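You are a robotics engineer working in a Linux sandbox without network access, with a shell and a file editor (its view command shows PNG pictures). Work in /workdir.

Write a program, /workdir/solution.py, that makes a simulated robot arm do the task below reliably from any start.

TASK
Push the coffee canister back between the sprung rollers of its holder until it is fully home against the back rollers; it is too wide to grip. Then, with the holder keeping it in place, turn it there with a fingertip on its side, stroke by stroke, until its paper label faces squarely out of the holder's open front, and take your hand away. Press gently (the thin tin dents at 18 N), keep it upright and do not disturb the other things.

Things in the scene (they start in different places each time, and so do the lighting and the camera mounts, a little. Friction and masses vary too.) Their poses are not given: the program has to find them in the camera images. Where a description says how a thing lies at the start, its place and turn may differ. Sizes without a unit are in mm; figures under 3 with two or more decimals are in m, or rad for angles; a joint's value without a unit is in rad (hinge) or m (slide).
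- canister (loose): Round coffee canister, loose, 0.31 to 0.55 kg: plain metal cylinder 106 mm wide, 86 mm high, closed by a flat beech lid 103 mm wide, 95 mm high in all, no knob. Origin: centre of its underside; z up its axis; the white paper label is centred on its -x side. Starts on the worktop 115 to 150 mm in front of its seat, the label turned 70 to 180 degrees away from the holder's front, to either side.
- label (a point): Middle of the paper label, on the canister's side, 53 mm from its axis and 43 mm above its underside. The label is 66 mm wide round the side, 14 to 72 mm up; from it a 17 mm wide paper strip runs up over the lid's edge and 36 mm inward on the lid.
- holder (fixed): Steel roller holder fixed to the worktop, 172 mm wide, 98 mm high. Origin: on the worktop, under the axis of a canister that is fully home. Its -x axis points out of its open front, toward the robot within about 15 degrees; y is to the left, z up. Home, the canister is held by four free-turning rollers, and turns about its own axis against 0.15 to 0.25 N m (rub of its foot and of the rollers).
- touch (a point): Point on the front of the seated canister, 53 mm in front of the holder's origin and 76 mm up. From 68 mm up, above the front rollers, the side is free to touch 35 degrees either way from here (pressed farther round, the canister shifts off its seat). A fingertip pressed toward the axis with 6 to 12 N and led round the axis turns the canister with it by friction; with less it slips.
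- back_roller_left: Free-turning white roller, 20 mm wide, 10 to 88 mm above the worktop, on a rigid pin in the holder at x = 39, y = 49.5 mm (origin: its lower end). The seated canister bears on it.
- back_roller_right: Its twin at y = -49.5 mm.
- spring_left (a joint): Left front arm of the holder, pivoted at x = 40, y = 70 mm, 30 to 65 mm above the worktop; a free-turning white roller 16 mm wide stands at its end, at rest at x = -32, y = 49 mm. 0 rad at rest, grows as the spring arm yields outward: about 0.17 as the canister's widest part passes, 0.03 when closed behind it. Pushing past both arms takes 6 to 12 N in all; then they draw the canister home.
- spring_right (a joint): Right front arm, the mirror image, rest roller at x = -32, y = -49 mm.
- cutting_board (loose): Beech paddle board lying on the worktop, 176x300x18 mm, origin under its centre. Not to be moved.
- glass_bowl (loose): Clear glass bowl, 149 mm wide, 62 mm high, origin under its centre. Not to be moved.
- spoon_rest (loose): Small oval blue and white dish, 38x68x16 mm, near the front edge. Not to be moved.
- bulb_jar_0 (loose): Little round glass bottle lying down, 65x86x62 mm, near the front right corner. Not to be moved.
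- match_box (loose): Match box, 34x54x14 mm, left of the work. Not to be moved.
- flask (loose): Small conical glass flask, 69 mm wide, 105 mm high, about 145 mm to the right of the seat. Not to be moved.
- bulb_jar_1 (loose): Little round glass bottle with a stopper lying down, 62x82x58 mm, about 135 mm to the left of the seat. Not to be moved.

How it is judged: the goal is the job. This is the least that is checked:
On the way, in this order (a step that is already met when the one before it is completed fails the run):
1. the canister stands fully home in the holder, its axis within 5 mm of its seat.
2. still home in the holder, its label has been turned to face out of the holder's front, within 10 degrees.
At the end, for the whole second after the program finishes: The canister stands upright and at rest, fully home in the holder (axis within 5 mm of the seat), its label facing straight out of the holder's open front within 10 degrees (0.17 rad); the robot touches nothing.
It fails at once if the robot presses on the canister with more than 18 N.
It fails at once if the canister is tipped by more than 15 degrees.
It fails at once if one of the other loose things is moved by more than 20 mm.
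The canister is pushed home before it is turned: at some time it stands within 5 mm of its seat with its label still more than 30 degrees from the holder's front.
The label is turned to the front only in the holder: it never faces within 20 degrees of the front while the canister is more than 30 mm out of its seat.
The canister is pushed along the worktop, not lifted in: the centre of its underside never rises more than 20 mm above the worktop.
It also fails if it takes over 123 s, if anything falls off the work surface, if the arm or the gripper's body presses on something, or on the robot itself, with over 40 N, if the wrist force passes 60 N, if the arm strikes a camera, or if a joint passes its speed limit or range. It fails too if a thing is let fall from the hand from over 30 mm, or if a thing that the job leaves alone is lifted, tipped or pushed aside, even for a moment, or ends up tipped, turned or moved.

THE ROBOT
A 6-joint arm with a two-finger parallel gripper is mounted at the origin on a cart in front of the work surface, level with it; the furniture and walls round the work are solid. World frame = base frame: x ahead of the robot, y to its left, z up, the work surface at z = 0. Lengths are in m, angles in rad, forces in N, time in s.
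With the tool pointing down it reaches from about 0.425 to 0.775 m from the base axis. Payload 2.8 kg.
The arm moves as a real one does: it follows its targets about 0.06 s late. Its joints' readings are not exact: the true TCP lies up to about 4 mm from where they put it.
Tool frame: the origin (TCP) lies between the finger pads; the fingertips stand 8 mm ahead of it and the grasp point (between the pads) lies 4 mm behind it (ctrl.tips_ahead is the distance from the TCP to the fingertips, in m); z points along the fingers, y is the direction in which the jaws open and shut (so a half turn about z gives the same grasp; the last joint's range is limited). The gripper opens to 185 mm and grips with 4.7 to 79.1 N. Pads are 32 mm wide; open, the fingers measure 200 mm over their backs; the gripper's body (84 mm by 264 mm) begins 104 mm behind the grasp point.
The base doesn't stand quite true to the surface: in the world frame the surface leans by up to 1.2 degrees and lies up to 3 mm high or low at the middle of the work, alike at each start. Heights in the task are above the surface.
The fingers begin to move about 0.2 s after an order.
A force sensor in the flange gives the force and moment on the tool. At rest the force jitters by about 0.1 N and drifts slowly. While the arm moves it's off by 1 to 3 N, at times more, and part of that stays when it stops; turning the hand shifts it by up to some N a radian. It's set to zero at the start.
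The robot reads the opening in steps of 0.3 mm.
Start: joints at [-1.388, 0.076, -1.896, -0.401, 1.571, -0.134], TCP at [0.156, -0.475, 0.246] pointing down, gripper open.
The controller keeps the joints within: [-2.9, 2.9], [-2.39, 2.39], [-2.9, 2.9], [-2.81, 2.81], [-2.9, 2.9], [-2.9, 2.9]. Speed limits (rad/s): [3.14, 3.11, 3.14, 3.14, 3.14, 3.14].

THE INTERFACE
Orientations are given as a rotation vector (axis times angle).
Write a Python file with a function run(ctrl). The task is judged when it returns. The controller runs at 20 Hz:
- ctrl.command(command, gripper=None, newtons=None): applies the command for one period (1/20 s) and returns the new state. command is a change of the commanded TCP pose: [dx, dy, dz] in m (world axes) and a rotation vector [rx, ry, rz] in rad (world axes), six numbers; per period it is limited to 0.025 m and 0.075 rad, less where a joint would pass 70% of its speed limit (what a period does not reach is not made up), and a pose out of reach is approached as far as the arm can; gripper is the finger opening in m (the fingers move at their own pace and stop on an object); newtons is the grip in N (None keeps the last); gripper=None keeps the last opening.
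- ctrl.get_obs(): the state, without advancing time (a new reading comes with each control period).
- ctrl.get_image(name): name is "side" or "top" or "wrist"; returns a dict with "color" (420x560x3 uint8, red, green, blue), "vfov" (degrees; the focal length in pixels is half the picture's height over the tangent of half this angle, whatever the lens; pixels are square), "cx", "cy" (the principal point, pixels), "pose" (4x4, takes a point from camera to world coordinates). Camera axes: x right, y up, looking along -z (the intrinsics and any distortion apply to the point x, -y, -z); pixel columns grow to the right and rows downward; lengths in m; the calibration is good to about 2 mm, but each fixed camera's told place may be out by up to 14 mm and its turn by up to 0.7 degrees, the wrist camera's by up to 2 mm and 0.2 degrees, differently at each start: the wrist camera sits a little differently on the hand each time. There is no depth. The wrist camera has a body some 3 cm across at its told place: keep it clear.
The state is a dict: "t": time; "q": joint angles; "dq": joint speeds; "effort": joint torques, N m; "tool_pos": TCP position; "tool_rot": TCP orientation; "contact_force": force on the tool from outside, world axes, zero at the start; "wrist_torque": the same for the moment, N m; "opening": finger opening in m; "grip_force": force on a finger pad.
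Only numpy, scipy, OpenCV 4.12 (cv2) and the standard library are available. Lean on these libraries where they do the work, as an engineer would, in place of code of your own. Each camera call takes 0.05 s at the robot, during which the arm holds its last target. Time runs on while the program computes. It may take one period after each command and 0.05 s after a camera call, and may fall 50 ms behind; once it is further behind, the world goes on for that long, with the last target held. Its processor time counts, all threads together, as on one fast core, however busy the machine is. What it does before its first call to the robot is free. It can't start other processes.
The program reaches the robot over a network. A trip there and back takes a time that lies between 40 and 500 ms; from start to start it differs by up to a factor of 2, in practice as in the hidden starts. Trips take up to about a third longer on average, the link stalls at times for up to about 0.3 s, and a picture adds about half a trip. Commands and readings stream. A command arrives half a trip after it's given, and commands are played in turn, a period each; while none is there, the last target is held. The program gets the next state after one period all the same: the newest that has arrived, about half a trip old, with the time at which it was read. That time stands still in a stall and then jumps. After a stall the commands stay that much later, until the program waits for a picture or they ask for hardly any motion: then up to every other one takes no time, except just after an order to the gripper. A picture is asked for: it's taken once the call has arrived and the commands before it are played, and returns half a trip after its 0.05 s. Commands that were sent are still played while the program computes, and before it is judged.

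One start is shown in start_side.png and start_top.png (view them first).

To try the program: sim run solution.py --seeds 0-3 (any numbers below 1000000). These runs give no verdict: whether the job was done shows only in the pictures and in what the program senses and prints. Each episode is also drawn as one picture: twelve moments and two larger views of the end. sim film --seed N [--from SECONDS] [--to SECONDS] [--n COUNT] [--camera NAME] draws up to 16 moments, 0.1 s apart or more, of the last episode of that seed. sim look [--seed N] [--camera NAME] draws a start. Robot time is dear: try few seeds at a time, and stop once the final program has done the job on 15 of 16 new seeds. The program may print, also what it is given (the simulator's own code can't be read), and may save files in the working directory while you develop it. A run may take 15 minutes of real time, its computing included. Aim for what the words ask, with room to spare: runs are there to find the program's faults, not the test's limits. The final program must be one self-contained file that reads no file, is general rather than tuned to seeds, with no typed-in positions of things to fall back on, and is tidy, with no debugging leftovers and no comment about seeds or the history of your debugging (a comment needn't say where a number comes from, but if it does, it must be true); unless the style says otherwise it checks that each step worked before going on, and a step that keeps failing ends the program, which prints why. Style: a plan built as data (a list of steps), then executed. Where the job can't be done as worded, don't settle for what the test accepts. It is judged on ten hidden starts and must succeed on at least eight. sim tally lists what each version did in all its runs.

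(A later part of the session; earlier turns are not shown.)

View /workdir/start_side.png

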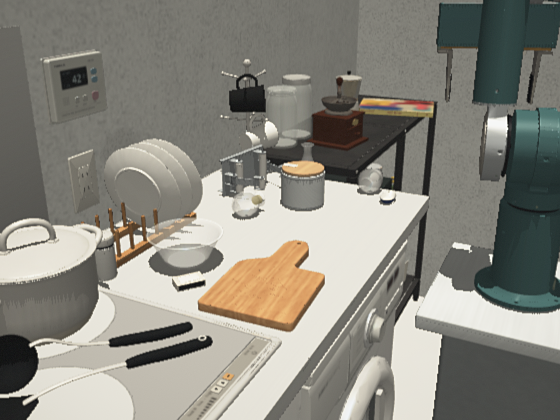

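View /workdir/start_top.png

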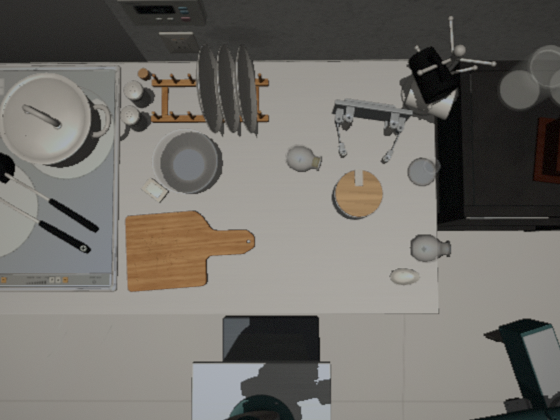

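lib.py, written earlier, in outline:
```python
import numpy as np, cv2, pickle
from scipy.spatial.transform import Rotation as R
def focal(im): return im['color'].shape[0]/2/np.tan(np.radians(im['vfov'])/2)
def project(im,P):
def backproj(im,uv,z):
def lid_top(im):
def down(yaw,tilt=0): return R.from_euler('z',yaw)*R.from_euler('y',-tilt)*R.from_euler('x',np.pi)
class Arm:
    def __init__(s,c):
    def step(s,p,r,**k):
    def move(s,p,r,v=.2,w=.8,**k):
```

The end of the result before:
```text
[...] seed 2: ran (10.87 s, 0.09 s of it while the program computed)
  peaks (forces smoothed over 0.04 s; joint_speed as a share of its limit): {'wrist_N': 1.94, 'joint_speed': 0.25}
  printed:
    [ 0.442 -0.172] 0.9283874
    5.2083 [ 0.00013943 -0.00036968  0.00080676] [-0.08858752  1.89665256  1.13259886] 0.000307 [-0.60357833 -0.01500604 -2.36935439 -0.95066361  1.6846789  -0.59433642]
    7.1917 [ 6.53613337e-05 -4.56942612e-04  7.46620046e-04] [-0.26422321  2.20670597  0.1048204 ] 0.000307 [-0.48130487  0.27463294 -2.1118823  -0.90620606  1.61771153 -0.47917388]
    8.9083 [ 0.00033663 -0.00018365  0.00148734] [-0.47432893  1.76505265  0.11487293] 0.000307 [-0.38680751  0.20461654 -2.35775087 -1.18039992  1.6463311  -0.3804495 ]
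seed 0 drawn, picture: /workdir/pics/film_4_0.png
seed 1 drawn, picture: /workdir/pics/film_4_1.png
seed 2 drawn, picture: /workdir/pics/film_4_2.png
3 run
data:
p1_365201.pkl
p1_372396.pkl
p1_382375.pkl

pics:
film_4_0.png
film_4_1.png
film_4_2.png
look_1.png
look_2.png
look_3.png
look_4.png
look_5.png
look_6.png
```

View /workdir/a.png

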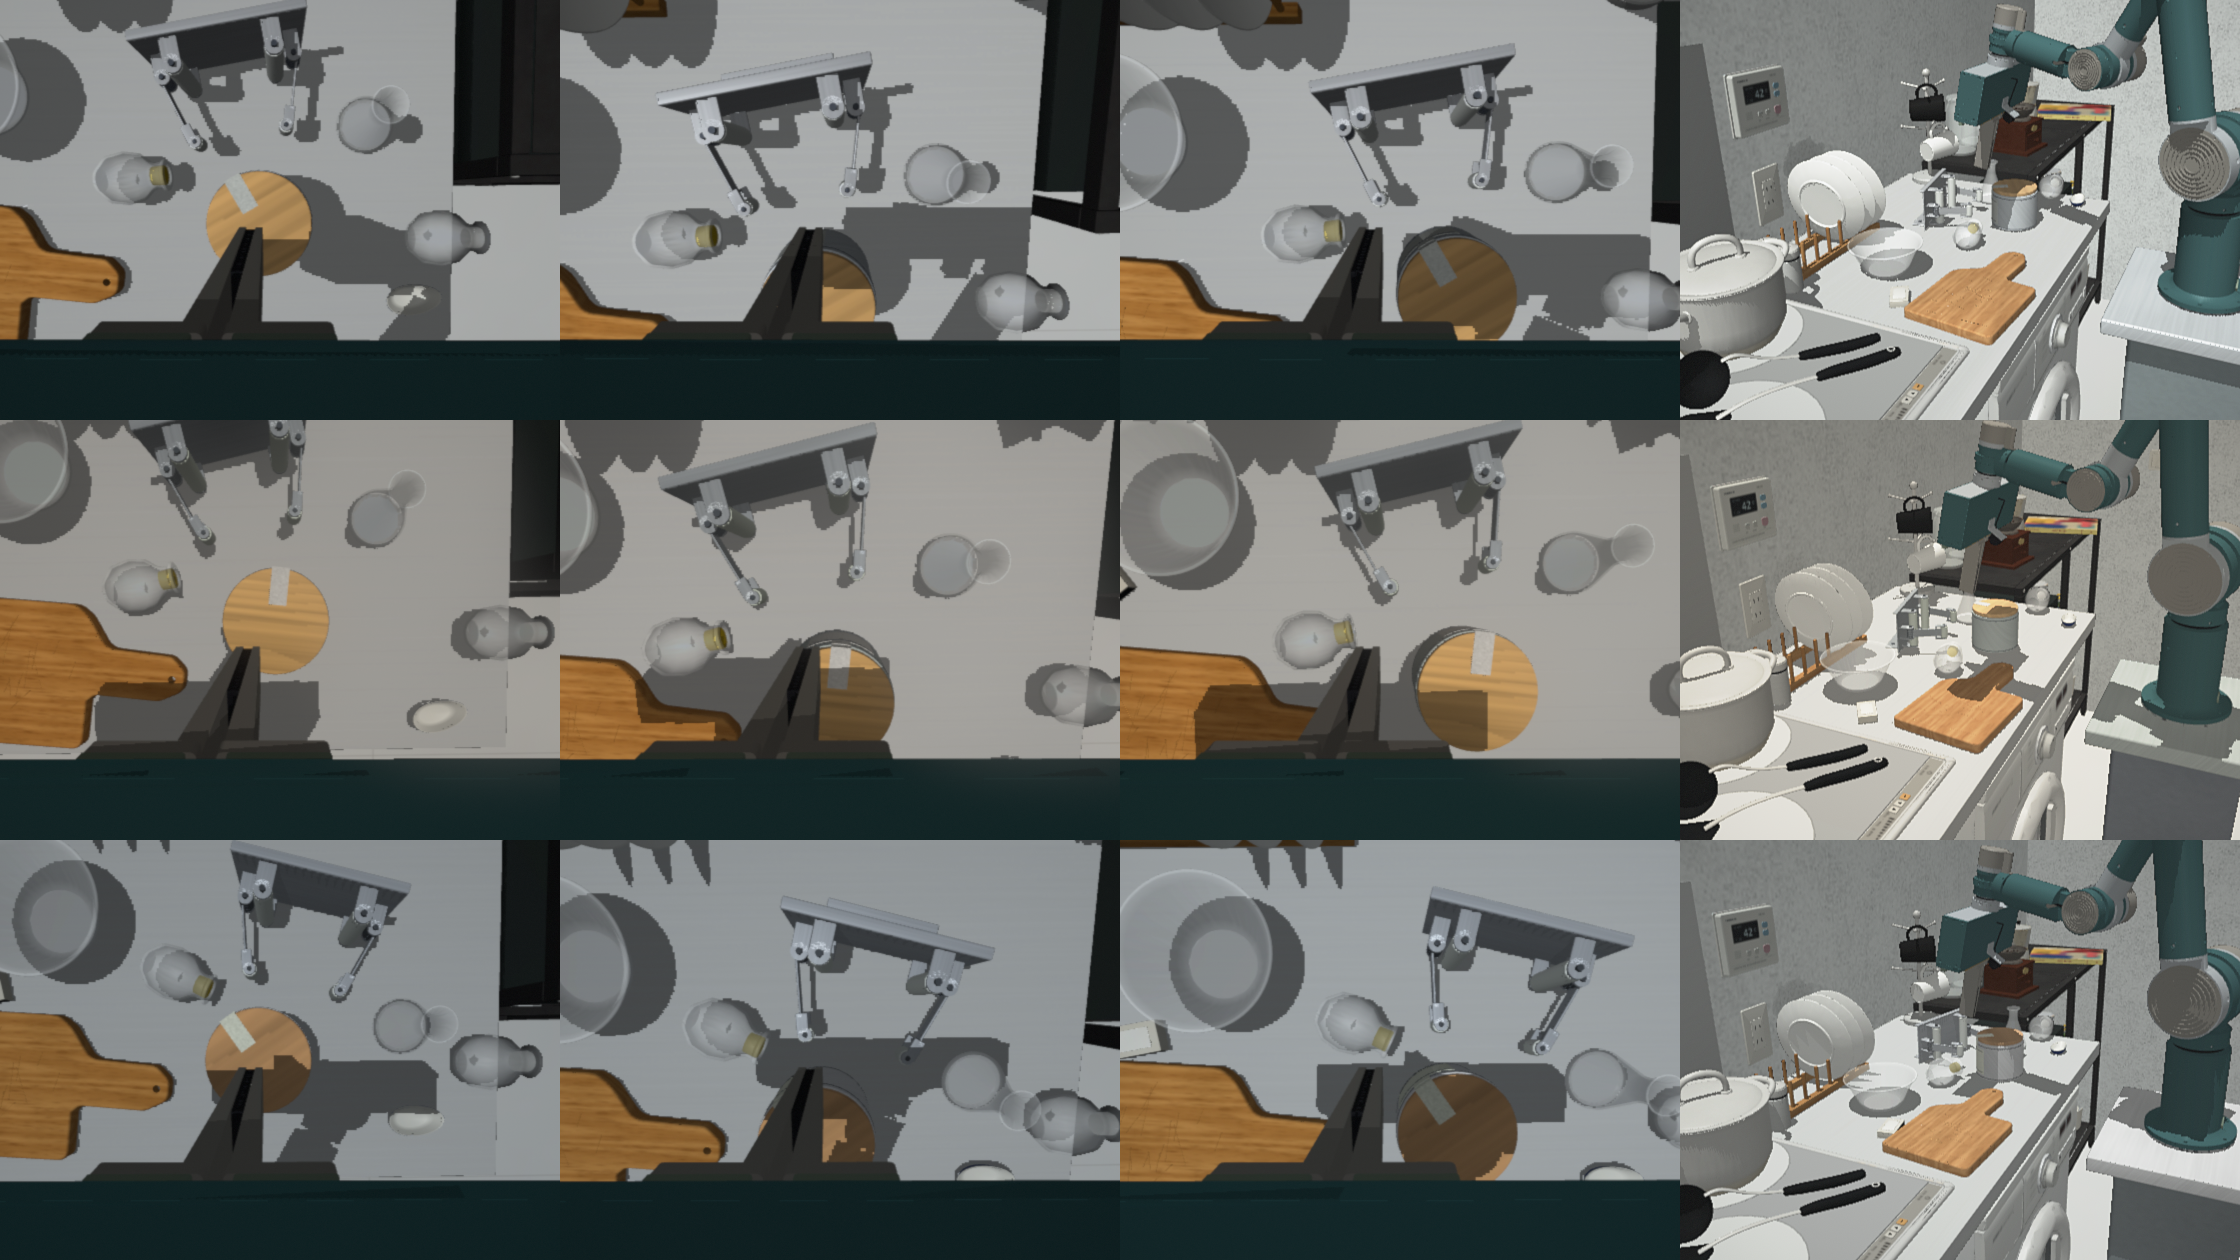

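```bash
cd /workdir; cat > t1.py <<'E'
from lib import *
import glob
rows=[]
for f in sorted(glob.glob('data/p1_*')):
    ims,log=pickle.load(open(f,'rb'))
    rows.append(np.hstack([cv2.resize(ims[3]['color'][0:260,170:520],None,fx=2.5,fy=2.5,interpolation=cv2.INTER_CUBIC),cv2.resize(ims[4]['color'][60:222,220:400],None,fx=650/162,fy=650/162,interpolation=cv2.INTER_CUBIC)]))
cv2.imwrite('a.png',np.vstack(rows[1:])[...,::-1])
E
python3 t1.py
```

View /workdir/a.png

View /workdir/pics/film_4_0.png

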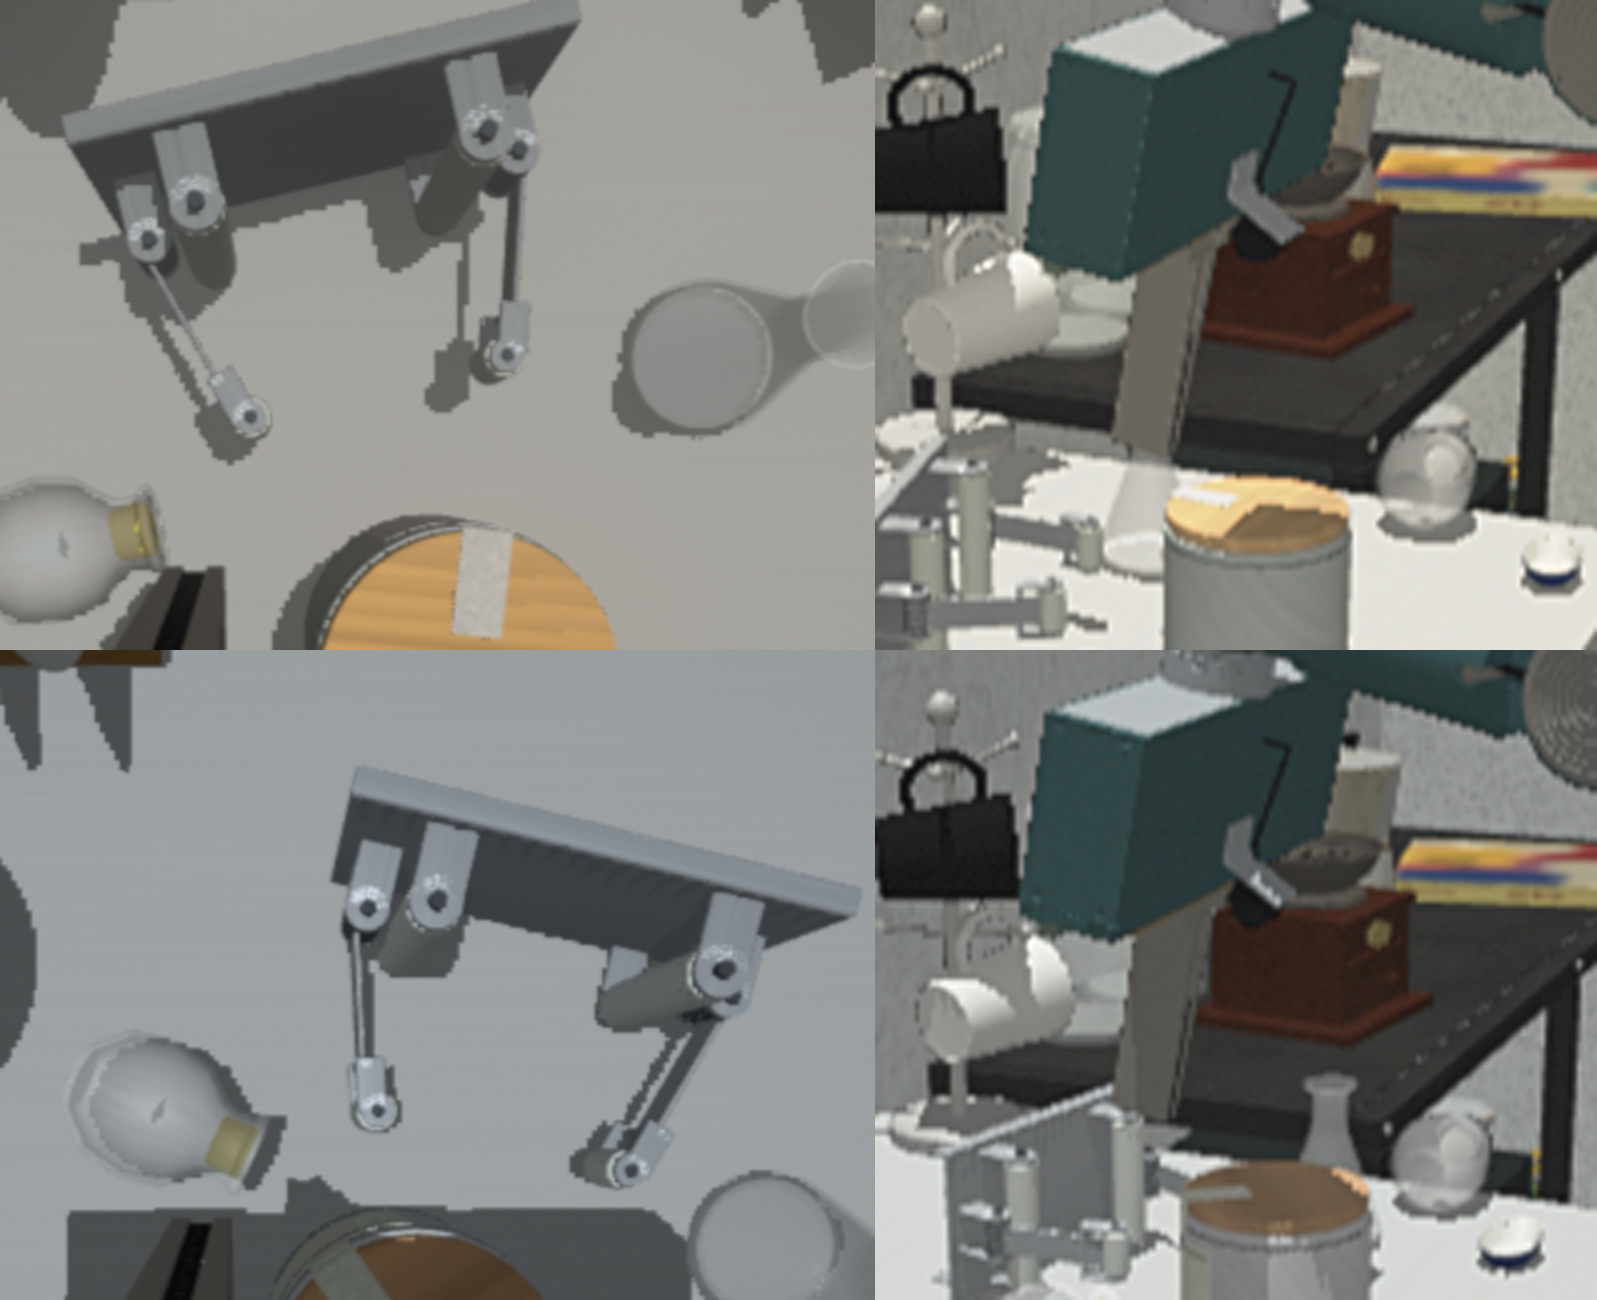

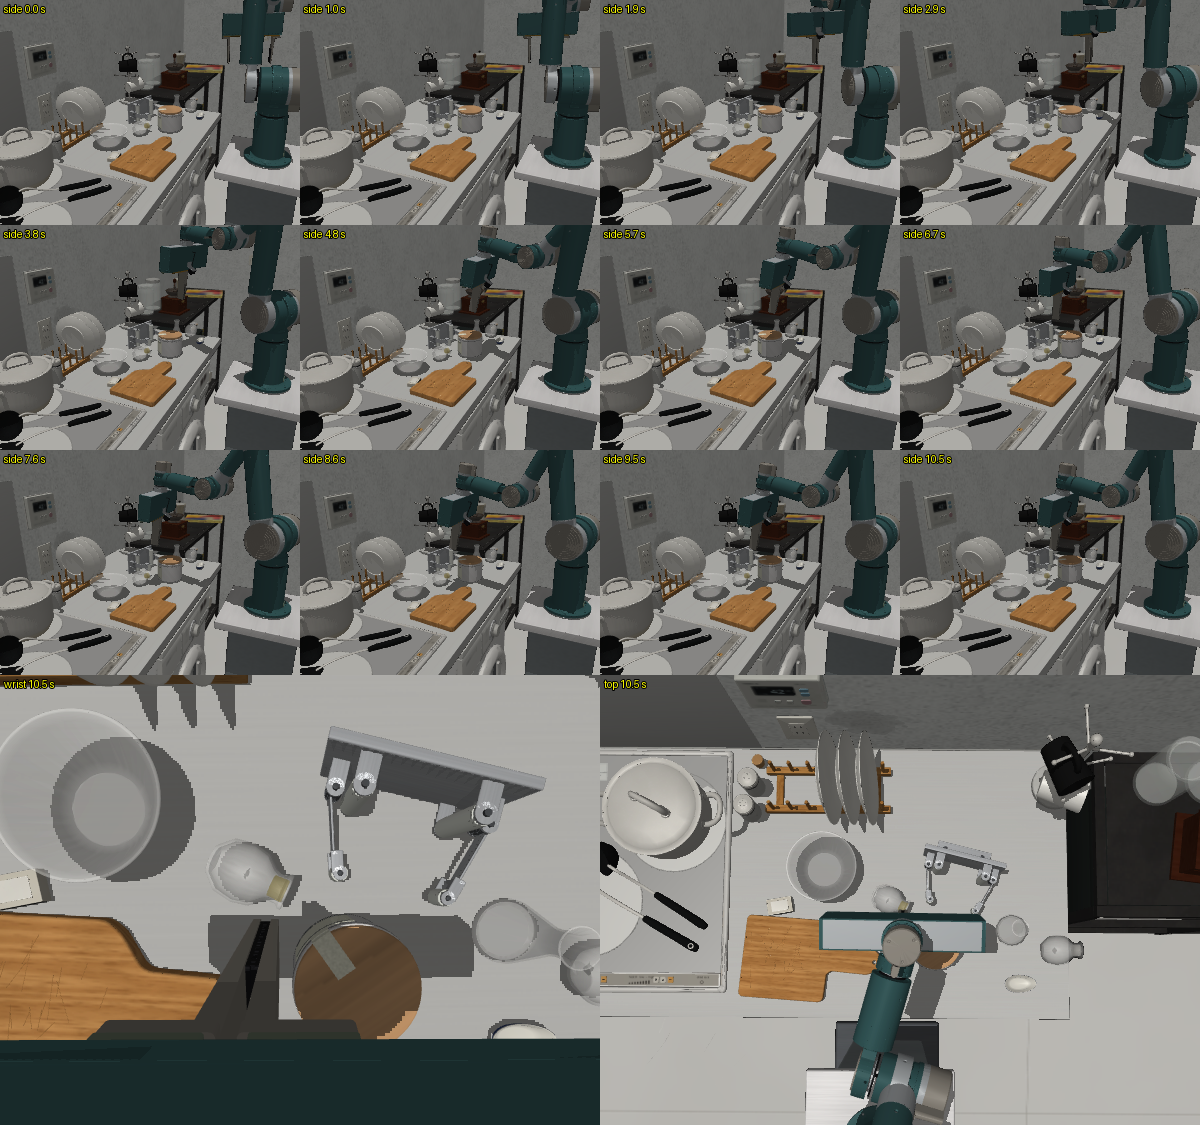

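```bash
cd /workdir; cat > t2.py <<'E'
from lib import *
import glob
from scipy.optimize import least_squares
def blobs(im):
    g=cv2.cvtColor(im['color'],cv2.COLOR_RGB2GRAY).astype('f4')
    l=np.log(g+5); d=cv2.GaussianBlur(l,(0,0),4)-cv2.GaussianBlur(l,(0,0),1.6)
    return d
for f in sorted(glob.glob('data/p1_*')):
    ims,log=pickle.load(open(f,'rb'))
    c,_=lid_top(ims[0])
    M=np.array([[.039,.0495,.092],[.039,-.0495,.092],[-.032,.049,.066],[-.032,-.049,.066],[.04,.07,.07],[.04,-.07,.07]])
    D=[blobs(i) for i in ims[1:4]]
    best=[]
    X,Y,A=np.meshgrid(c[0]+np.arange(.09,.18,.0015),c[1]+np.arange(-.07,.07,.0015),np.radians(np.arange(-20,20,1.)),indexing='ij')
    S=0
    for m in M[:4]:
        P=np.stack([X+np.cos(A)*m[0]-np.sin(A)*m[1],Y+np.sin(A)*m[0]+np.cos(A)*m[1],X*0+m[2]],-1)
        uv=project(ims[2],P).astype('f4').reshape(X.shape[0],-1,2);S=S+np.minimum(cv2.remap(D[1],uv[...,0],uv[...,1],1),.25)
    k=S.argmax();x,y,a=X.flat[k],Y.flat[k],A.flat[k];print(f,x,y,np.degrees(a),S.max(),c)
    Rz=R.from_euler('z',a).as_matrix();Ps=[]
    for m in M:
        P=Rz@m+[x,y,0];obs=[]
        for im,d in zip(ims[1:4],D):
            u,v=np.round(project(im,P)).astype(int)
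            if v<8: continue
            w=d[v-4:v+5,u-4:u+5];j,i=np.unravel_index(w.argmax(),w.shape);u+=i-4;v+=j-4
            w=np.maximum(d[v-2:v+3,u-2:u+3]-.5*d[v,u],0);g=np.arange(-2,3)
            obs.append((im,np.array([u+(w.sum(0)@g)/w.sum(),v+(w.sum(1)@g)/w.sum()]),d[v,u]))
        r=least_squares(lambda p:np.concatenate([project(im,p)-uv for im,uv,_ in obs]),P)
        print(np.round((r.x-[x,y,0])@Rz*1000,1),np.round(np.abs(r.fun).max(),2),[round(float(o[2]),2) for o in obs])
# kinematics
L=sum([pickle.load(open(f,'rb'))[1] for f in glob.glob('data/p1_*')],[])
Q=np.array([l['q'] for l in L]);P=np.array([l['tool_pos'] for l in L]);Rr=R.from_rotvec([l['tool_rot'] for l in L])
import itertools
res=[]
for s in itertools.product([1,-1],repeat=5):
  for ax in ['zyyyzy','zyyyxz','zyyyzx','zyyyxy']:
    r=R.identity()
    for k in range(6): r=r*R.from_euler(ax[k],Q[::20,k]*((1,)+s)[k])
    e=r.inv()*Rr[::20];res.append(((e*e.mean().inv()).magnitude().max(),s,ax))
print(sorted(res)[:4])
E
python3 t2.py
```

```text
data/p1_365201.pkl 0.5575000000000001 -0.14599999999999963 10.0 1.0 [ 0.442 -0.172]
[37.6 50.3 89.1] 0.67 [0.49, 0.52, 0.42]
[ 38.8 -48.5  89.8] 0.16 [0.46, 0.41, 0.43]
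[-32.8  49.7  61.6] 0.18 [0.26, 0.34, 0.34]
[-31.7 -47.9  60.9] 0.23 [0.32, 0.38, 0.33]
[38.3 71.  63.2] 0.72 [0.41, 0.31, 0.45]
[ 40.6 -68.4  60.8] 0.27 [0.45, 0.49, 0.56]
data/p1_372396.pkl 0.5610000000000002 -0.07999999999999957 14.0 0.96971554 [ 0.414 -0.1  ]
[38.1 49.1 91.9] 0.31 [0.37, 0.33, 0.32]
[ 37.  -49.8  92.4] 0.3 [0.31, 0.36]
[-32.   48.5  63.8] 0.34 [0.21, 0.3, 0.27]
[-32.7 -49.2  62.9] 0.34 [0.19, 0.26, 0.23]
[40.2 69.7 61.4] 0.41 [0.27, 0.33, 0.28]
[ 38.8 -70.3  63. ] 0.19 [0.21, 0.31, 0.31]
data/p1_382375.pkl 0.5320000000000001 -0.15699999999999964 -13.0 1.0 [ 0.424 -0.114]
[39.2 49.2 91.6] 0.55 [0.48, 0.46, 0.43]
[ 38.6 -49.8  91.1] 0.39 [0.46, 0.43, 0.5]
[-31.6  49.2  62.5] 0.43 [0.28, 0.31, 0.34]
[-31.8 -48.3  62.9] 0.34 [0.26, 0.34, 0.35]
[40.7 69.9 61.5] 0.35 [0.41, 0.47, 0.44]
[ 39.2 -69.9  62.3] 0.59 [0.37, 0.44, 0.32]
[(np.float64(1.0692202836592015e-15), (1, -1, 1, 1, -1), 'zyyyzy'), (np.float64(0.1511083819544523), (1, -1, 1, -1, 1), 'zyyyzy'), (np.float64(0.2227280001575691), (-1, 1, -1, 1, 1), 'zyyyzy'), (np.float64(0.2317128864123612), (-1, 1, -1, -1, -1), 'zyyyzy')]
```

```bash
cd /workdir; cat > kin.py <<'E'
from lib import *
import glob
from scipy.optimize import least_squares
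L=sum([pickle.load(open(f,'rb'))[1] for f in glob.glob('data/p1_*')],[])
Q=np.array([l['q'] for l in L]);P=np.array([l['tool_pos'] for l in L]);Rr=R.from_rotvec([l['tool_rot'] for l in L])
ax='zyyyzy';s=(1,1,-1,1,1,-1)
def frames(Q):
    r=R.identity();out=[]
    for k in range(6): r=r*R.from_euler(ax[k],Q[...,k]*s[k]);out.append(r)
    return out
F=frames(Q);E0=(F[-1].inv()*Rr).mean()
A=np.concatenate([np.tile(np.eye(3),(len(Q),1,1))]+[f.as_matrix() for f in F],2).reshape(-1,21)
x=np.linalg.lstsq(A,P.ravel(),rcond=1e-6)[0]
def fk(q):
    F=frames(q);return x[:3]+sum(f.apply(v) for f,v in zip(F,x[3:].reshape(6,3))),F[-1]*E0
def ik(p,r):
    def e(q): a,b=fk(q);return np.r_[a-p,(b*r.inv()).as_rotvec()]
    o=least_squares(e,[-.49,-.12,-2.47,-.95,1.66,-.49]);return o.x.round(2),round(o.cost,6)
if __name__=='__main__':
    print(x.reshape(-1,3).round(4),np.abs(A@x-P.ravel()).max(),E0.as_matrix().round(2))
    for X in (.30,.33,.36,.42,.5,.6):
        for t in (0,.15,.3): print(X,t,ik(np.array([X,-.1,.05]),down(0,t)))
E
python3 kin.py
```

```text
[[-0.      0.      0.1318]
 [ 0.      0.0167  0.1318]
 [ 0.      0.0167  0.3639]
 [-0.      0.0167  0.2775]
 [-0.      0.0167  0.1062]
 [ 0.     -0.1358  0.1062]
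 [ 0.     -0.1358 -0.    ]] 1.0547118733938987e-15 [[-0. -1. -0.]
 [-0.  0. -1.]
 [ 1. -0. -0.]]
0.3 0 (array([-0.53,  0.44, -2.91, -1.78,  1.57, -0.53]), np.float64(0.0))
0.3 0.15 (array([-0.6 ,  1.11, -3.14, -2.8 ,  1.65, -0.59]), np.float64(0.000185))
0.3 0.3 (array([-0.64,  1.63, -3.14, -3.44,  1.75, -0.62]), np.float64(0.001645))
0.33 0 (array([-0.49,  0.4 , -2.8 , -1.63,  1.57, -0.49]), np.float64(0.0))
0.33 0.15 (array([-0.55,  1.58, -3.25, -3.38,  1.65, -0.55]), np.float64(0.0))
0.33 0.3 (array([-0.6 ,  1.66, -3.14, -3.47,  1.74, -0.58]), np.float64(0.000447))
0.36 0 (array([-0.45,  0.4 , -2.69, -1.52,  1.57, -0.45]), np.float64(0.0))
0.36 0.15 (array([-0.5 ,  0.7 , -2.88, -2.13,  1.64, -0.5 ]), np.float64(0.0))
0.36 0.3 (array([-0.57,  1.66, -3.14, -3.49,  1.73, -0.55]), np.float64(2e-06))
0.42 0 (array([-0.39,  0.44, -2.49, -1.36,  1.57, -0.39]), np.float64(0.0))
0.42 0.15 (array([-0.43,  0.59, -2.65, -1.8 ,  1.63, -0.42]), np.float64(0.0))
0.42 0.3 (array([-0.48,  0.89, -2.78, -2.36,  1.71, -0.46]), np.float64(0.0))
0.5 0 (array([-0.33,  0.53, -2.21, -1.17,  1.57, -0.33]), np.float64(0.0))
0.5 0.15 (array([-0.36,  0.61, -2.36, -1.54,  1.62, -0.35]), np.float64(0.0))
0.5 0.3 (array([-0.39,  0.76, -2.48, -1.95,  1.68, -0.37]), np.float64(0.0))
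0.6 0 (array([-0.28,  0.68, -1.83, -0.94,  1.57, -0.28]), np.float64(0.0))
0.6 0.15 (array([-0.29,  0.71, -2.  , -1.28,  1.61, -0.29]), np.float64(0.0))
0.6 0.3 (array([-0.32,  0.79, -2.12, -1.63,  1.66, -0.3 ]), np.float64(0.0))
```

```bash
cd /workdir; time (for s in $(seq 10 49); do sim look --seed $s --camera top | cut -d' ' -f2; done > looks.txt)
cat > t3.py <<'E'
from lib import *
o,d=pickle.load(open('p0_382375.pkl','rb'));ref=d['top']
ed=lambda c:cv2.GaussianBlur(cv2.Canny(c,20,50).astype('f4'),(0,0),1.5)
T=ed(ref['color'])[305:375,185:345]
out=[];crops=[]
for k,f in enumerate(open('looks.txt').read().split()):
    c=cv2.imread(f)[...,::-1].copy();r=cv2.matchTemplate(ed(c)[280:400,160:370],T,cv2.TM_CCOEFF_NORMED);_,m,_,(u,v)=cv2.minMaxLoc(r)
    im=dict(ref,color=c,cx=ref['cx']+u-25,cy=ref['cy']+v-25);p,s=lid_top(im);out.append([k+10,*p,np.hypot(*p),s,m]);crops.append(c[70:310,210:450])
out=np.array(out);np.set_printoptions(suppress=True);print(out[out[:,3].argsort()].round(3))
cv2.imwrite('a.png',np.vstack([np.hstack(crops[i*8:i*8+8]) for i in range(5)])[...,::-1])
E
python3 t3.py
```

View /workdir/a.png

```text
[[47.     0.422 -0.078  0.429  0.924  0.559]
 [48.     0.422 -0.096  0.433  0.921  0.589]
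 [28.     0.418 -0.124  0.436  0.92   0.501]
 [24.     0.42  -0.12   0.437  0.856  0.73 ]
 [18.     0.438 -0.054  0.441  0.919  0.428]
 [33.     0.434 -0.088  0.443  0.92   0.751]
 [39.     0.446 -0.044  0.448  0.916  0.696]
 [40.     0.434 -0.116  0.449  0.917  0.632]
 [27.     0.434 -0.132  0.454  0.914  0.652]
 [20.     0.428 -0.166  0.459  0.912  0.636]
 [49.     0.436 -0.158  0.464  0.916  0.641]
 [12.     0.432 -0.178  0.467  0.911  0.556]
 [11.     0.468 -0.066  0.473  0.927  0.694]
 [15.     0.458 -0.14   0.479  0.913  0.634]
 [30.     0.468 -0.126  0.485  0.917  0.483]
 [29.     0.476 -0.114  0.489  0.927  0.684]
 [16.     0.472 -0.15   0.495  0.917  0.669]
 [35.     0.434 -0.24   0.496  0.917  0.677]
 [22.     0.482 -0.122  0.497  0.899  0.666]
 [23.     0.478 -0.146  0.5    0.924  0.527]
 [19.     0.478 -0.15   0.501  0.918  0.498]
 [42.     0.468 -0.182  0.502  0.917  0.527]
 [13.     0.494 -0.1    0.504  0.924  0.707]
 [21.     0.482 -0.15   0.505  0.918  0.703]
 [34.     0.492 -0.114  0.505  0.912  0.531]
 [44.     0.468 -0.22   0.517  0.923  0.682]
 [36.     0.492 -0.164  0.519  0.919  0.566]
 [25.     0.456 -0.25   0.52   0.919  0.515]
 [14.     0.502 -0.144  0.522  0.922  0.535]
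 [10.     0.49  -0.19   0.526  0.913  0.563]
 [37.     0.5   -0.164  0.526  0.921  0.778]
 [38.     0.496 -0.176  0.526  0.921  0.642]
 [32.     0.516 -0.136  0.534  0.909  0.705]
 [26.     0.512 -0.208  0.553  0.915  0.675]
 [17.     0.514 -0.212  0.556  0.928  0.686]
 [45.     0.52  -0.206  0.559  0.923  0.677]
 [41.     0.514 -0.254  0.573  0.92   0.706]
 [43.     0.518 -0.262  0.58   0.922  0.656]
 [31.     0.528 -0.25   0.584  0.92   0.522]
 [46.     0.55  -0.254  0.606  0.917  0.515]]

real	2m56.176s
user	0m1.509s
sys	0m0.557s
```

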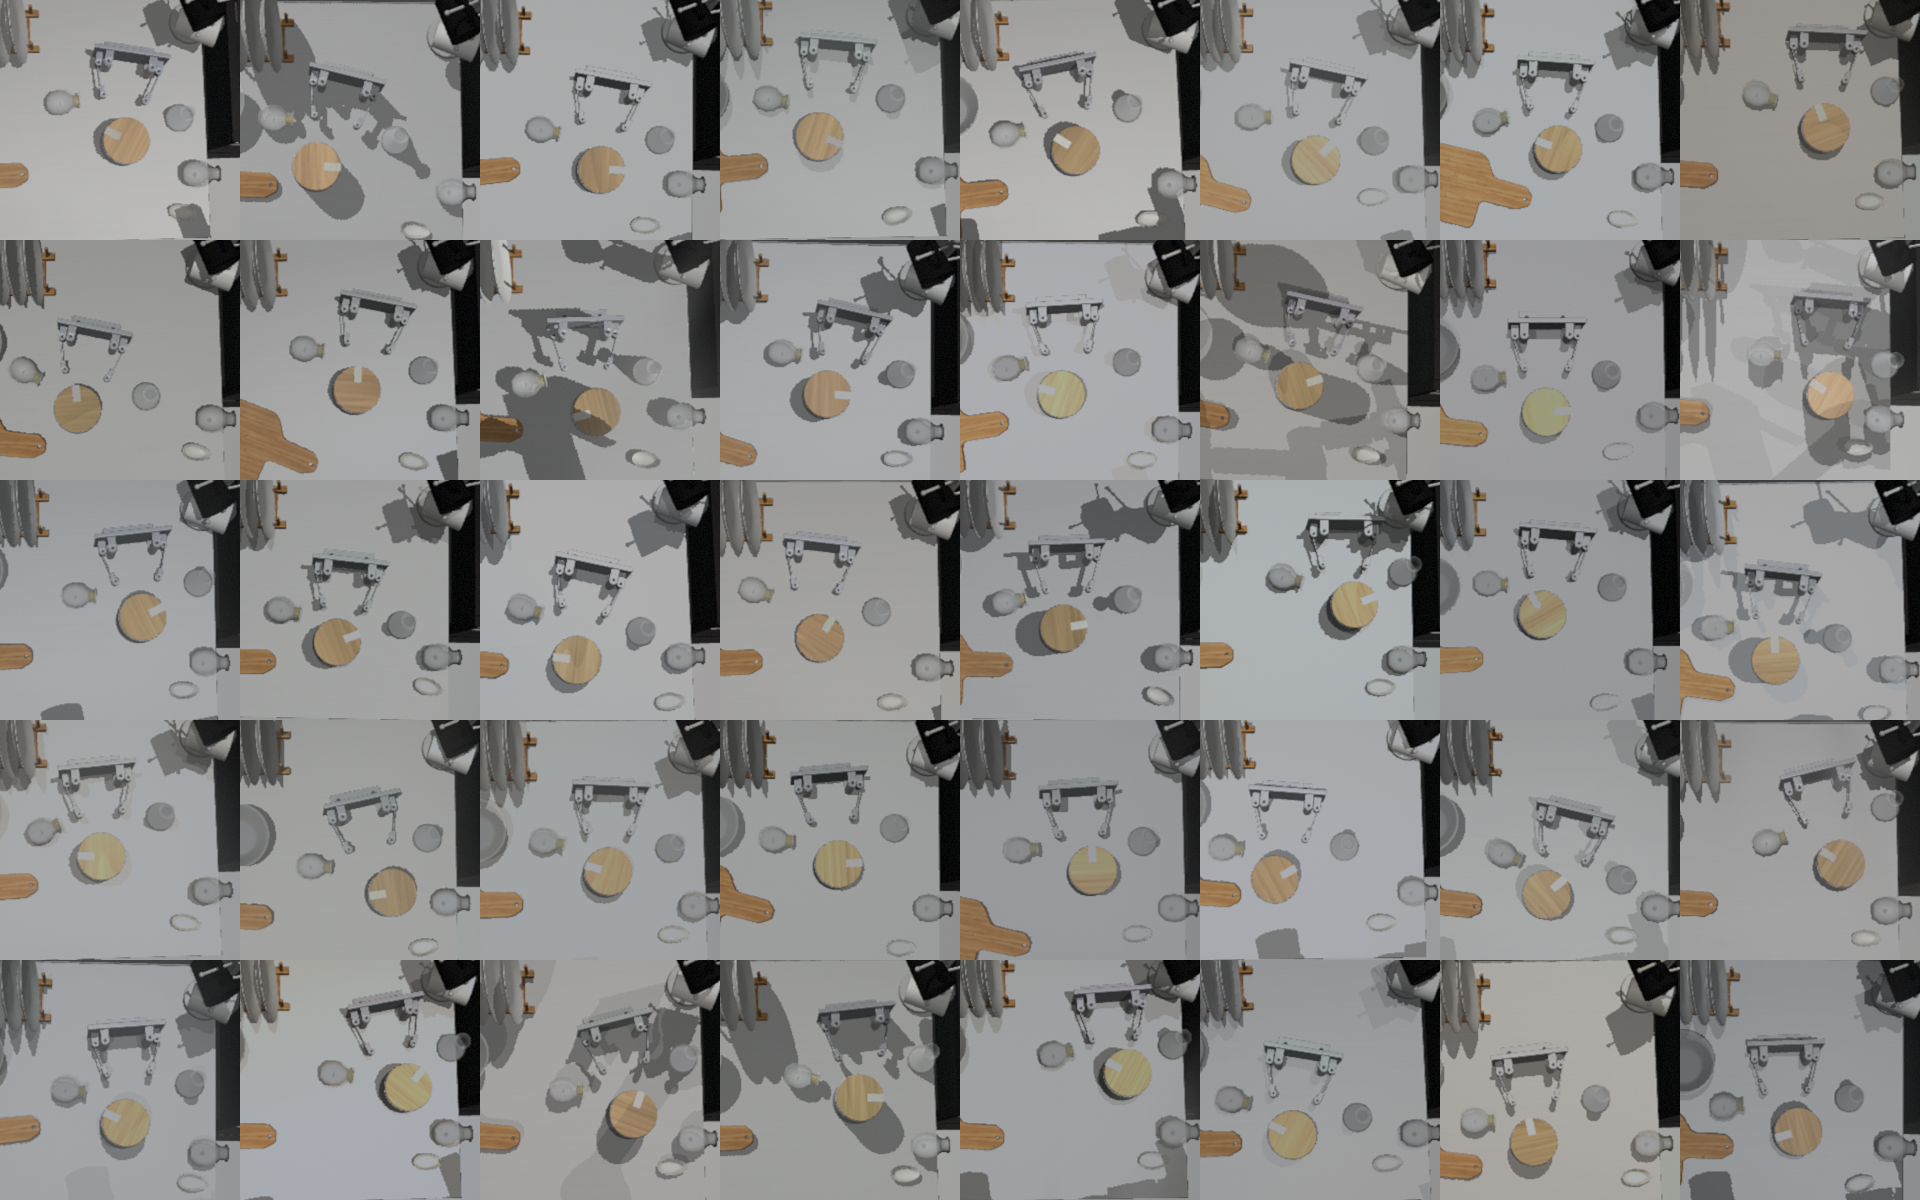

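```bash
cd /workdir; python3 - <<'E'
from lib import *
from scipy.optimize import least_squares
o,d=pickle.load(open('p0_382375.pkl','rb'))
for a,b in [((247,98),(432,75)),((262,135),(432,105)),((247,62),(461,52))]:
  pass
for n,a,b in [('black',(170+1070/4-200,60+195/4),(270+660/4,60+95/4)),('white',(170+330/4,60+345/4),(270+640/4,60+200/4))]:
    r=least_squares(lambda p:np.r_[project(d['side'],p)-a,project(d['top'],p)-b],[.7,-.3,.2]);print(n,r.x,r.fun, backproj(d['top'],[[270+640/4,60+200/4],[270+565/4,60+40/4],[270+700/4,60+265/4],[270+550/4,60+180/4]],r.x[2]))
E
cat > base.py <<'E'
"""Push the coffee canister home into its roller holder, then turn its label to the front."""
from dataclasses import dataclass

import cv2
import numpy as np
from scipy.optimize import least_squares
from scipy.spatial.transform import Rotation

PERIOD = 0.05
UP = np.array([0.0, 0.0, 1.0])

CAN_RADIUS = 0.053
LID_RADIUS = 0.0515
LID_HEIGHT = 0.095
# Dark heads of the holder's pins, in its own frame: back rollers, front rollers, arm pivots.
PINS = np.array([[x, side * y, z] for x, y, z in
                 [(0.039, 0.0495, 0.091), (-0.032, 0.049, 0.062), (0.040, 0.070, 0.062)]
                 for side in (1, -1)])
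PAD_HALF_WIDTH = 0.016


class StepFailed(Exception):
    """A step did not have the effect it should have."""


def heading(angle):
    return np.array([np.cos(angle), np.sin(angle), 0.0])


def bearing(vector):
    return np.arctan2(vector[1], vector[0])


def wrap(angle):
    return (angle + np.pi) % (2 * np.pi) - np.pi


def at_height(point, z):
    return np.array([point[0], point[1], z])


def hand_rotation(yaw, tilt):
    """Fingers down, wrist camera toward `yaw`, fingertips swung forward by `tilt`."""
    return Rotation.from_euler("ZYX", [yaw, -tilt, np.pi])


# ---------------------------------------------------------------- vision

def project(image, points):
    """Pixel (column, row) of world points."""
    focal = image["color"].shape[0] / 2 / np.tan(np.radians(image["vfov"]) / 2)
    x, y, z = np.moveaxis((points - image["pose"][:3, 3]) @ image["pose"][:3, :3], -1, 0)
    return np.stack([image["cx"] - focal * x / z, image["cy"] + focal * y / z], axis=-1)


def sample(image, layer, points):
    """Values of a per-pixel layer at a 2-D array of world points; zero outside the picture."""
    return cv2.remap(layer, project(image, points).astype(np.float32), None, cv2.INTER_LINEAR)


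def woodiness(image):
    """Excess of red over blue: high on beech, lit or shaded, and near zero on paper and steel."""
    colour = image["color"].astype(np.float32)
    return (colour[..., 0] - colour[..., 2]) / (colour[..., 0] + 5)


def find_lid(image, xs, ys, z):
    """The grid point most like the middle of a lid-sized wooden disc with no wood round it."""
    grid = np.stack(np.meshgrid(xs, ys, [z], indexing="ij"), axis=-1)[:, :, 0]
    wood = (sample(image, woodiness(image), grid) > 0.2).astype(np.float32)
    cell = xs[1] - xs[0]
    offsets = np.arange(-round(0.07 / cell), round(0.07 / cell) + 1) * cell
    radius = np.hypot(*np.meshgrid(offsets, offsets))
    disc, ring = radius < LID_RADIUS, (radius > LID_RADIUS + 0.003) & (radius < 0.068)
    score = cv2.filter2D(wood, -1, disc / disc.sum() - ring / ring.sum(), borderType=cv2.BORDER_CONSTANT)
    if score.max() < 0.6:
        raise StepFailed("the canister's lid is not to be seen")
    return grid[np.unravel_index(score.argmax(), score.shape)]


def measure_canister(image, near, floor):
    """The canister's foot and the bearing of its label, from a wrist picture taken over the lid."""
    span = np.arange(-0.11, 0.11, 0.002)
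    centre = find_lid(image, near[0] + span, near[1] + span, floor + LID_HEIGHT)
    wood = woodiness(image)
    angles = np.radians(np.arange(360))
    rays = np.array([heading(a) for a in angles])

    def polar(radii):
        return sample(image, wood, centre + rays[:, None] * radii[:, None])

    radii = np.arange(0.044, 0.059, 0.0002)
    level = np.median(polar(np.arange(0.030, 0.046, 0.001)))
    inside = polar(radii) > level / 2
    crossing = inside[:, 0] & ~inside[:, -1]
    if crossing.sum() < 180:
        raise StepFailed("too little of the lid's edge is to be seen")
    edge = (centre + rays * radii[inside.argmin(axis=1), None])[crossing, :2]
    circle = least_squares(lambda c: np.linalg.norm(edge - c[:2], axis=1) - c[2],
                           [*centre[:2], LID_RADIUS], loss="cauchy", f_scale=0.0005).x
    if abs(circle[2] - LID_RADIUS) > 0.003:
        raise StepFailed("the disc seen is not the size of the lid")
    centre = at_height(circle, centre[2])

    paper = (polar(np.arange(0.024, 0.047, 0.001)) < level / 2).mean(axis=1)
    coarse = angles[np.argmax([paper @ (np.abs(wrap(angles - a)) < 0.25) for a in angles])]
    strip = paper * (np.abs(wrap(angles - coarse)) < 0.5)
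    if not 18 < strip.sum() < 42:
        raise StepFailed("the paper strip on the lid is not to be seen")
    return at_height(centre, floor), bearing(strip @ rays)


def darkspots(image):
    """Response to small dark spots, the same in light and in shade."""
    grey = np.log(cv2.cvtColor(image["color"], cv2.COLOR_RGB2GRAY).astype(np.float32) + 5)
    ring = cv2.morphologyEx(cv2.GaussianBlur(grey, (0, 0), 0.8), cv2.MORPH_BLACKHAT,
                            cv2.getStructuringElement(cv2.MORPH_ELLIPSE, (9, 9)))
    return cv2.GaussianBlur(ring, (0, 0), 1.3)


def pin_points(x, y, z, yaw):
    """World places of the pin heads for one holder pose, or for arrays of poses."""
    x, y, z, yaw = (np.asarray(v)[..., None] for v in np.broadcast_arrays(x, y, z, yaw))
    c, s = np.cos(yaw), np.sin(yaw)
    return np.stack([x + c * PINS[:, 0] - s * PINS[:, 1], y + s * PINS[:, 0] + c * PINS[:, 1],
                     z + PINS[:, 2]], axis=-1)


def measure_holder(images, canister):
    """The seat and the holder's yaw, from the pin heads in several wrist pictures."""
    layers = [darkspots(image) for image in images]
    x, y, yaw = (g.reshape(len(g), -1) for g in np.meshgrid(
        canister[0] + np.arange(0.085, 0.175, 0.002), canister[1] + np.arange(-0.085, 0.085, 0.002),
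        np.radians(np.arange(-22, 22.1, 1.5)), indexing="ij"))
    points = pin_points(x, y, 0.0, yaw)
    score = sum(np.minimum(sample(image, layer, points[:, :, k]), 0.3)
                for image, layer in zip(images, layers) for k in range(len(PINS)))
    best = np.unravel_index(score.argmax(), score.shape)
    pose = np.array([x[best], y[best], 0.0, yaw[best]])

    def spots_near(image, layer, reach):
        for pixel in project(image, pin_points(*pose)):
            patch = cv2.getRectSubPix(layer, (2 * reach + 1,) * 2, tuple(pixel))
            weight = cv2.moments(np.maximum(patch - 0.6 * patch.max(), 0) + 1e-9)
            yield pixel - reach + np.array([weight["m10"], weight["m01"]]) / weight["m00"]

    for reach in (5, 4, 4):
        spots = np.array([list(spots_near(image, layer, reach)) for image, layer in zip(images, layers)])
        fit = least_squares(
            lambda p: (np.array([project(image, pin_points(*p)) for image in images]) - spots).ravel(),
            pose, loss="cauchy", f_scale=0.5, x_scale=[1, 1, 1, 10])
        pose = fit.x
    matched = np.linalg.norm(fit.fun.reshape(-1, 2), axis=1) < 1.2
    print('holder fit', matched.mean(), np.median(np.abs(fit.fun)), score.max()/matched.size)
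    if matched.mean() < 0.6 or abs(pose[2]) > 0.012:
        raise StepFailed("the holder's pins are not to be seen")
    return pose[:3], pose[3]

E
cat > t4.py <<'E'
from base import *
import glob,pickle,time
for f in sorted(glob.glob('data/p1_*')):
    ims,log=pickle.load(open(f,'rb'));t=time.process_time()
    c=find_lid(ims[0],np.arange(.3,.8,.002),np.arange(-.5,.3,.002),.095)
    print(c,measure_holder(ims[2:4],c),measure_canister(ims[1],c,0),time.process_time()-t)
cv2.imwrite('b.png',darkspots(ims[3])*400)
E
python3 t4.py
```

```text
black [ 0.76150607 -0.36706409  0.1874801 ] [ 1.26729446  0.13356721 -0.44570613 -0.84068524] [[ 0.70475087 -0.35608545  0.1874801 ]
 [ 0.78906307 -0.32007549  0.1874801 ]
 [ 0.67076912 -0.38555384  0.1874801 ]
 [ 0.71545434 -0.310509    0.1874801 ]]
white [ 0.73352096 -0.38370251  0.07940998] [-0.20630766 -0.01752553  0.07366544  0.14605206] [[ 0.73385422 -0.38354865  0.07940998]
 [ 0.82577793 -0.34428779  0.07940998]
 [ 0.69680467 -0.41567738  0.07940998]
 [ 0.74552397 -0.33385766  0.07940998]]
holder fit 0.75 0.2759938044495982 0.29999998
Traceback (most recent call last):
  File "/workdir/t4.py", line 6, in <module>
    print(c,measure_holder(ims[2:4],c),measure_canister(ims[1],c,0),time.process_time()-t)
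                                       ~~~~~~~~~~~~~~~~^^^^^^^^^^^^
  File "/workdir/base.py", line 109, in measure_canister
    raise StepFailed("the paper strip on the lid is not to be seen")
base.StepFailed: the paper strip on the lid is not to be seen
```

```bash
cd /workdir; python3 - <<'E'
s=open('base.py').read()
a=s.index('    ring = cv2.morphologyEx');b=s.index('def pin_points')
s=s[:a]+'''    grey = cv2.GaussianBlur(grey, (0, 0), 0.8)
    ring = cv2.circle(np.zeros((9, 9), np.uint8), (4, 4), 4, 1)
    return cv2.GaussianBlur(np.maximum(cv2.erode(grey, ring) - grey, 0), (0, 0), 1.0)


'''+s[b:]
s=s.replace("points[:, :, k]), 0.3)","points[:, :, k]), 0.15)")
open('base.py','w').write(s)
E
sed -i 's/,measure_canister(ims\[1\],c,0)//' t4.py; python3 t4.py
cat > arm.py <<'E'

# ---------------------------------------------------------------- motion

class Arm:
    """Keeps the commanded TCP pose and the newest state."""

    def __init__(self, ctrl):
        self.ctrl = ctrl
        self.state = ctrl.get_obs()
        self.position = np.array(self.state["tool_pos"])
        self.rotation = Rotation.from_rotvec(self.state["tool_rot"])
        self.opening = None
        self.zero = np.zeros(3)
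        self.log=[];self.tag=''

    @property
    def force(self):
        return self.state["contact_force"] - self.zero

    def command(self, position, rotation=None):
        rotation = self.rotation if rotation is None else rotation
        change = np.r_[position - self.position, (rotation * self.rotation.inv()).as_rotvec()]
        self.state = self.ctrl.command(change, gripper=self.opening)
        self.position, self.rotation = np.array(position), rotation
        self.log.append(dict(self.state,cp=self.position,cr=rotation.as_rotvec(),tag=self.tag,f=self.force))

    def move(self, position, rotation=None, speed=0.15):
        start, first = self.position, self.rotation
        turn = np.zeros(3) if rotation is None else (rotation * first.inv()).as_rotvec()
        seconds = max(np.linalg.norm(position - start) / speed, np.linalg.norm(turn) / 0.55, 0.3)
        for share in (1 - np.cos(np.linspace(0, np.pi, int(seconds / PERIOD) + 2)[1:])) / 2:
            self.command(start + share * (position - start), Rotation.from_rotvec(share * turn) * first)

    def hold(self, seconds):
        for _ in range(round(seconds / PERIOD)):
            self.command(self.position)

    def picture(self, camera="wrist"):
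        self.hold(0.3)
        image = self.ctrl.get_image(camera)
        self.state = self.ctrl.get_obs()
        return image

    def tare(self):
        self.zero = np.array(self.state["contact_force"])
E
cat base.py arm.py - > probe2.py <<'E'
import pickle
def run(ctrl):
    a=Arm(ctrl);ims=[]
    def pic(n='wrist'):
        ims.append(a.picture(n));return ims[-1]
    top=pic('top')
    try:
        c=find_lid(top,np.arange(.3,.8,.002),np.arange(-.5,.3,.002),.095)
        a.opening=.044
        a.move(at_height(c,.17)+[.02,-.04,0],hand_rotation(0,.25),.2);i1=pic()
        a.move(at_height(c,.17)+[.02,.02,0]);i2=pic()
        seat,yaw=measure_holder([i1,i2],c);print(seat,yaw)
        a.move(at_height(c,.14)-heading(yaw)*.065,hand_rotation(yaw,0));c,l=measure_canister(pic(),c,seat[2]);print(c,np.degrees(l))
        gate=seat-.08*heading(yaw);d=bearing(gate-c);back=np.sqrt(.053**2-.022**2)+.016
        print('leg',np.degrees(d-yaw),np.linalg.norm(gate-c))
        a.move(c-heading(d)*(back+.008)+.14*UP,hand_rotation(d,0))
        a.tag='down';a.move(c-heading(d)*(back+.008)+.045*UP,speed=.06);pic();a.tare();print(a.state['q'])
        a.tag='leg1';a.move(gate-heading(d)*back+.045*UP,speed=.03)
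        a.move(gate-heading(d)*(back+.006)+.045*UP);a.move(gate-heading(yaw)*(back+.006)+.045*UP,hand_rotation(yaw,0))
        c,l=measure_canister(pic(),gate,seat[2]);print(c-gate,np.degrees(l));a.tare()
        a.tag='leg2';a.move(seat-heading(yaw)*(back+.006)+.045*UP,speed=.02)
        c,l=measure_canister(pic(),seat,seat[2]);print(c-seat,np.degrees(l))
        a.tag='re';a.move(a.position-.015*heading(yaw));a.opening=0
        T=.25;fw=.016*np.cos(T)+.008*np.sin(T);dz=.008*np.cos(T)-.016*np.sin(T)
        u=heading(yaw);v=heading(yaw+np.pi/2)
        a.move(seat-u*(.053+fw+.005)+(.076+dz)*UP,hand_rotation(yaw,T));a.hold(.6)
        c,l=measure_canister(pic(),seat,seat[2]);print(c-seat,np.degrees(l));a.tare()
        a.tag='touch'
        for k in range(300):
            a.command(a.position+u*.00004)
            if a.force@u<-7:break
        a.tag='hold';a.hold(1.5);print((a.position-seat)@u+.053+fw,a.force@u)
        c,l=measure_canister(pic(),seat,seat[2]);print(c-seat,np.degrees(l))
        a.tag='slide'
        for k in range(120):
            a.command(a.position+v*.00008)
        a.hold(.5);c,l=measure_canister(pic(),seat,seat[2]);print(c-seat,np.degrees(l));pic('side')
        a.tag='out';a.move(a.position-u*.006,speed=.003);a.hold(1)
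    finally:
        pickle.dump((ims,a.log,seat,yaw),open('data/p2_%d.pkl'%int(abs(top['pose'][0,3])*1e6),'wb'))
E
sim run probe2.py --seeds 47
```

```text
holder fit 0.8333333333333334 0.43713701987852005 0.074088015
[ 0.442 -0.17   0.095] (array([ 0.55680409, -0.14551015, -0.00366123]), np.float64(0.18714027281125653)) 0.5672165990000002
holder fit 0.8333333333333334 0.3645768639802469 0.04938707
[ 0.416 -0.1    0.095] (array([ 0.56050543, -0.0803863 , -0.0021871 ]), np.float64(0.23873155093155185)) 0.17177837799999995
holder fit 1.0 0.22594736426201933 0.069521435
[ 0.424 -0.114  0.095] (array([ 0.53207624, -0.157204  , -0.00153243]), np.float64(-0.23203285540802773)) 0.485194554
seed 47: ran (39.76 s, 0.14 s of it while the program computed)
  peaks (forces smoothed over 0.04 s; joint_speed as a share of its limit): {'wrist_N': 10.52, 'joint_speed': 0.53}
  printed:
    holder fit 1.0 0.2244735624170886 0.06966775
    [ 0.5287365  -0.11225871 -0.00314136] -0.18839604054592252
    [ 0.41334904 -0.09753478 -0.00314136] 65.37133534239213
    leg 11.197112943997867 0.0368038912779189
    [-0.47126573  0.4562614  -2.77281837 -1.66019787  1.57099159 -0.47755954]
    [ 0.00080329 -0.00181513  0.        ] 62.265493712193354
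    [-0.0001976   0.00050061  0.        ] 64.45638851568725
    [0.0001206  0.00021407 0.        ] 63.50427870945637
    0.0004800000000032799 -8.489849876568716
    [0.00021637 0.00015547 0.        ] 63.67099168761213
    [0.00030392 0.00014507 0.        ] 53.49996281460624
seed 47 drawn, picture: /workdir/pics/film_5_47.png
1 run
[ WARN:0@1.911] global loadsave.cpp:1063 imwrite_ Unsupported depth image for selected encoder is fallbacked to CV_8U.
```

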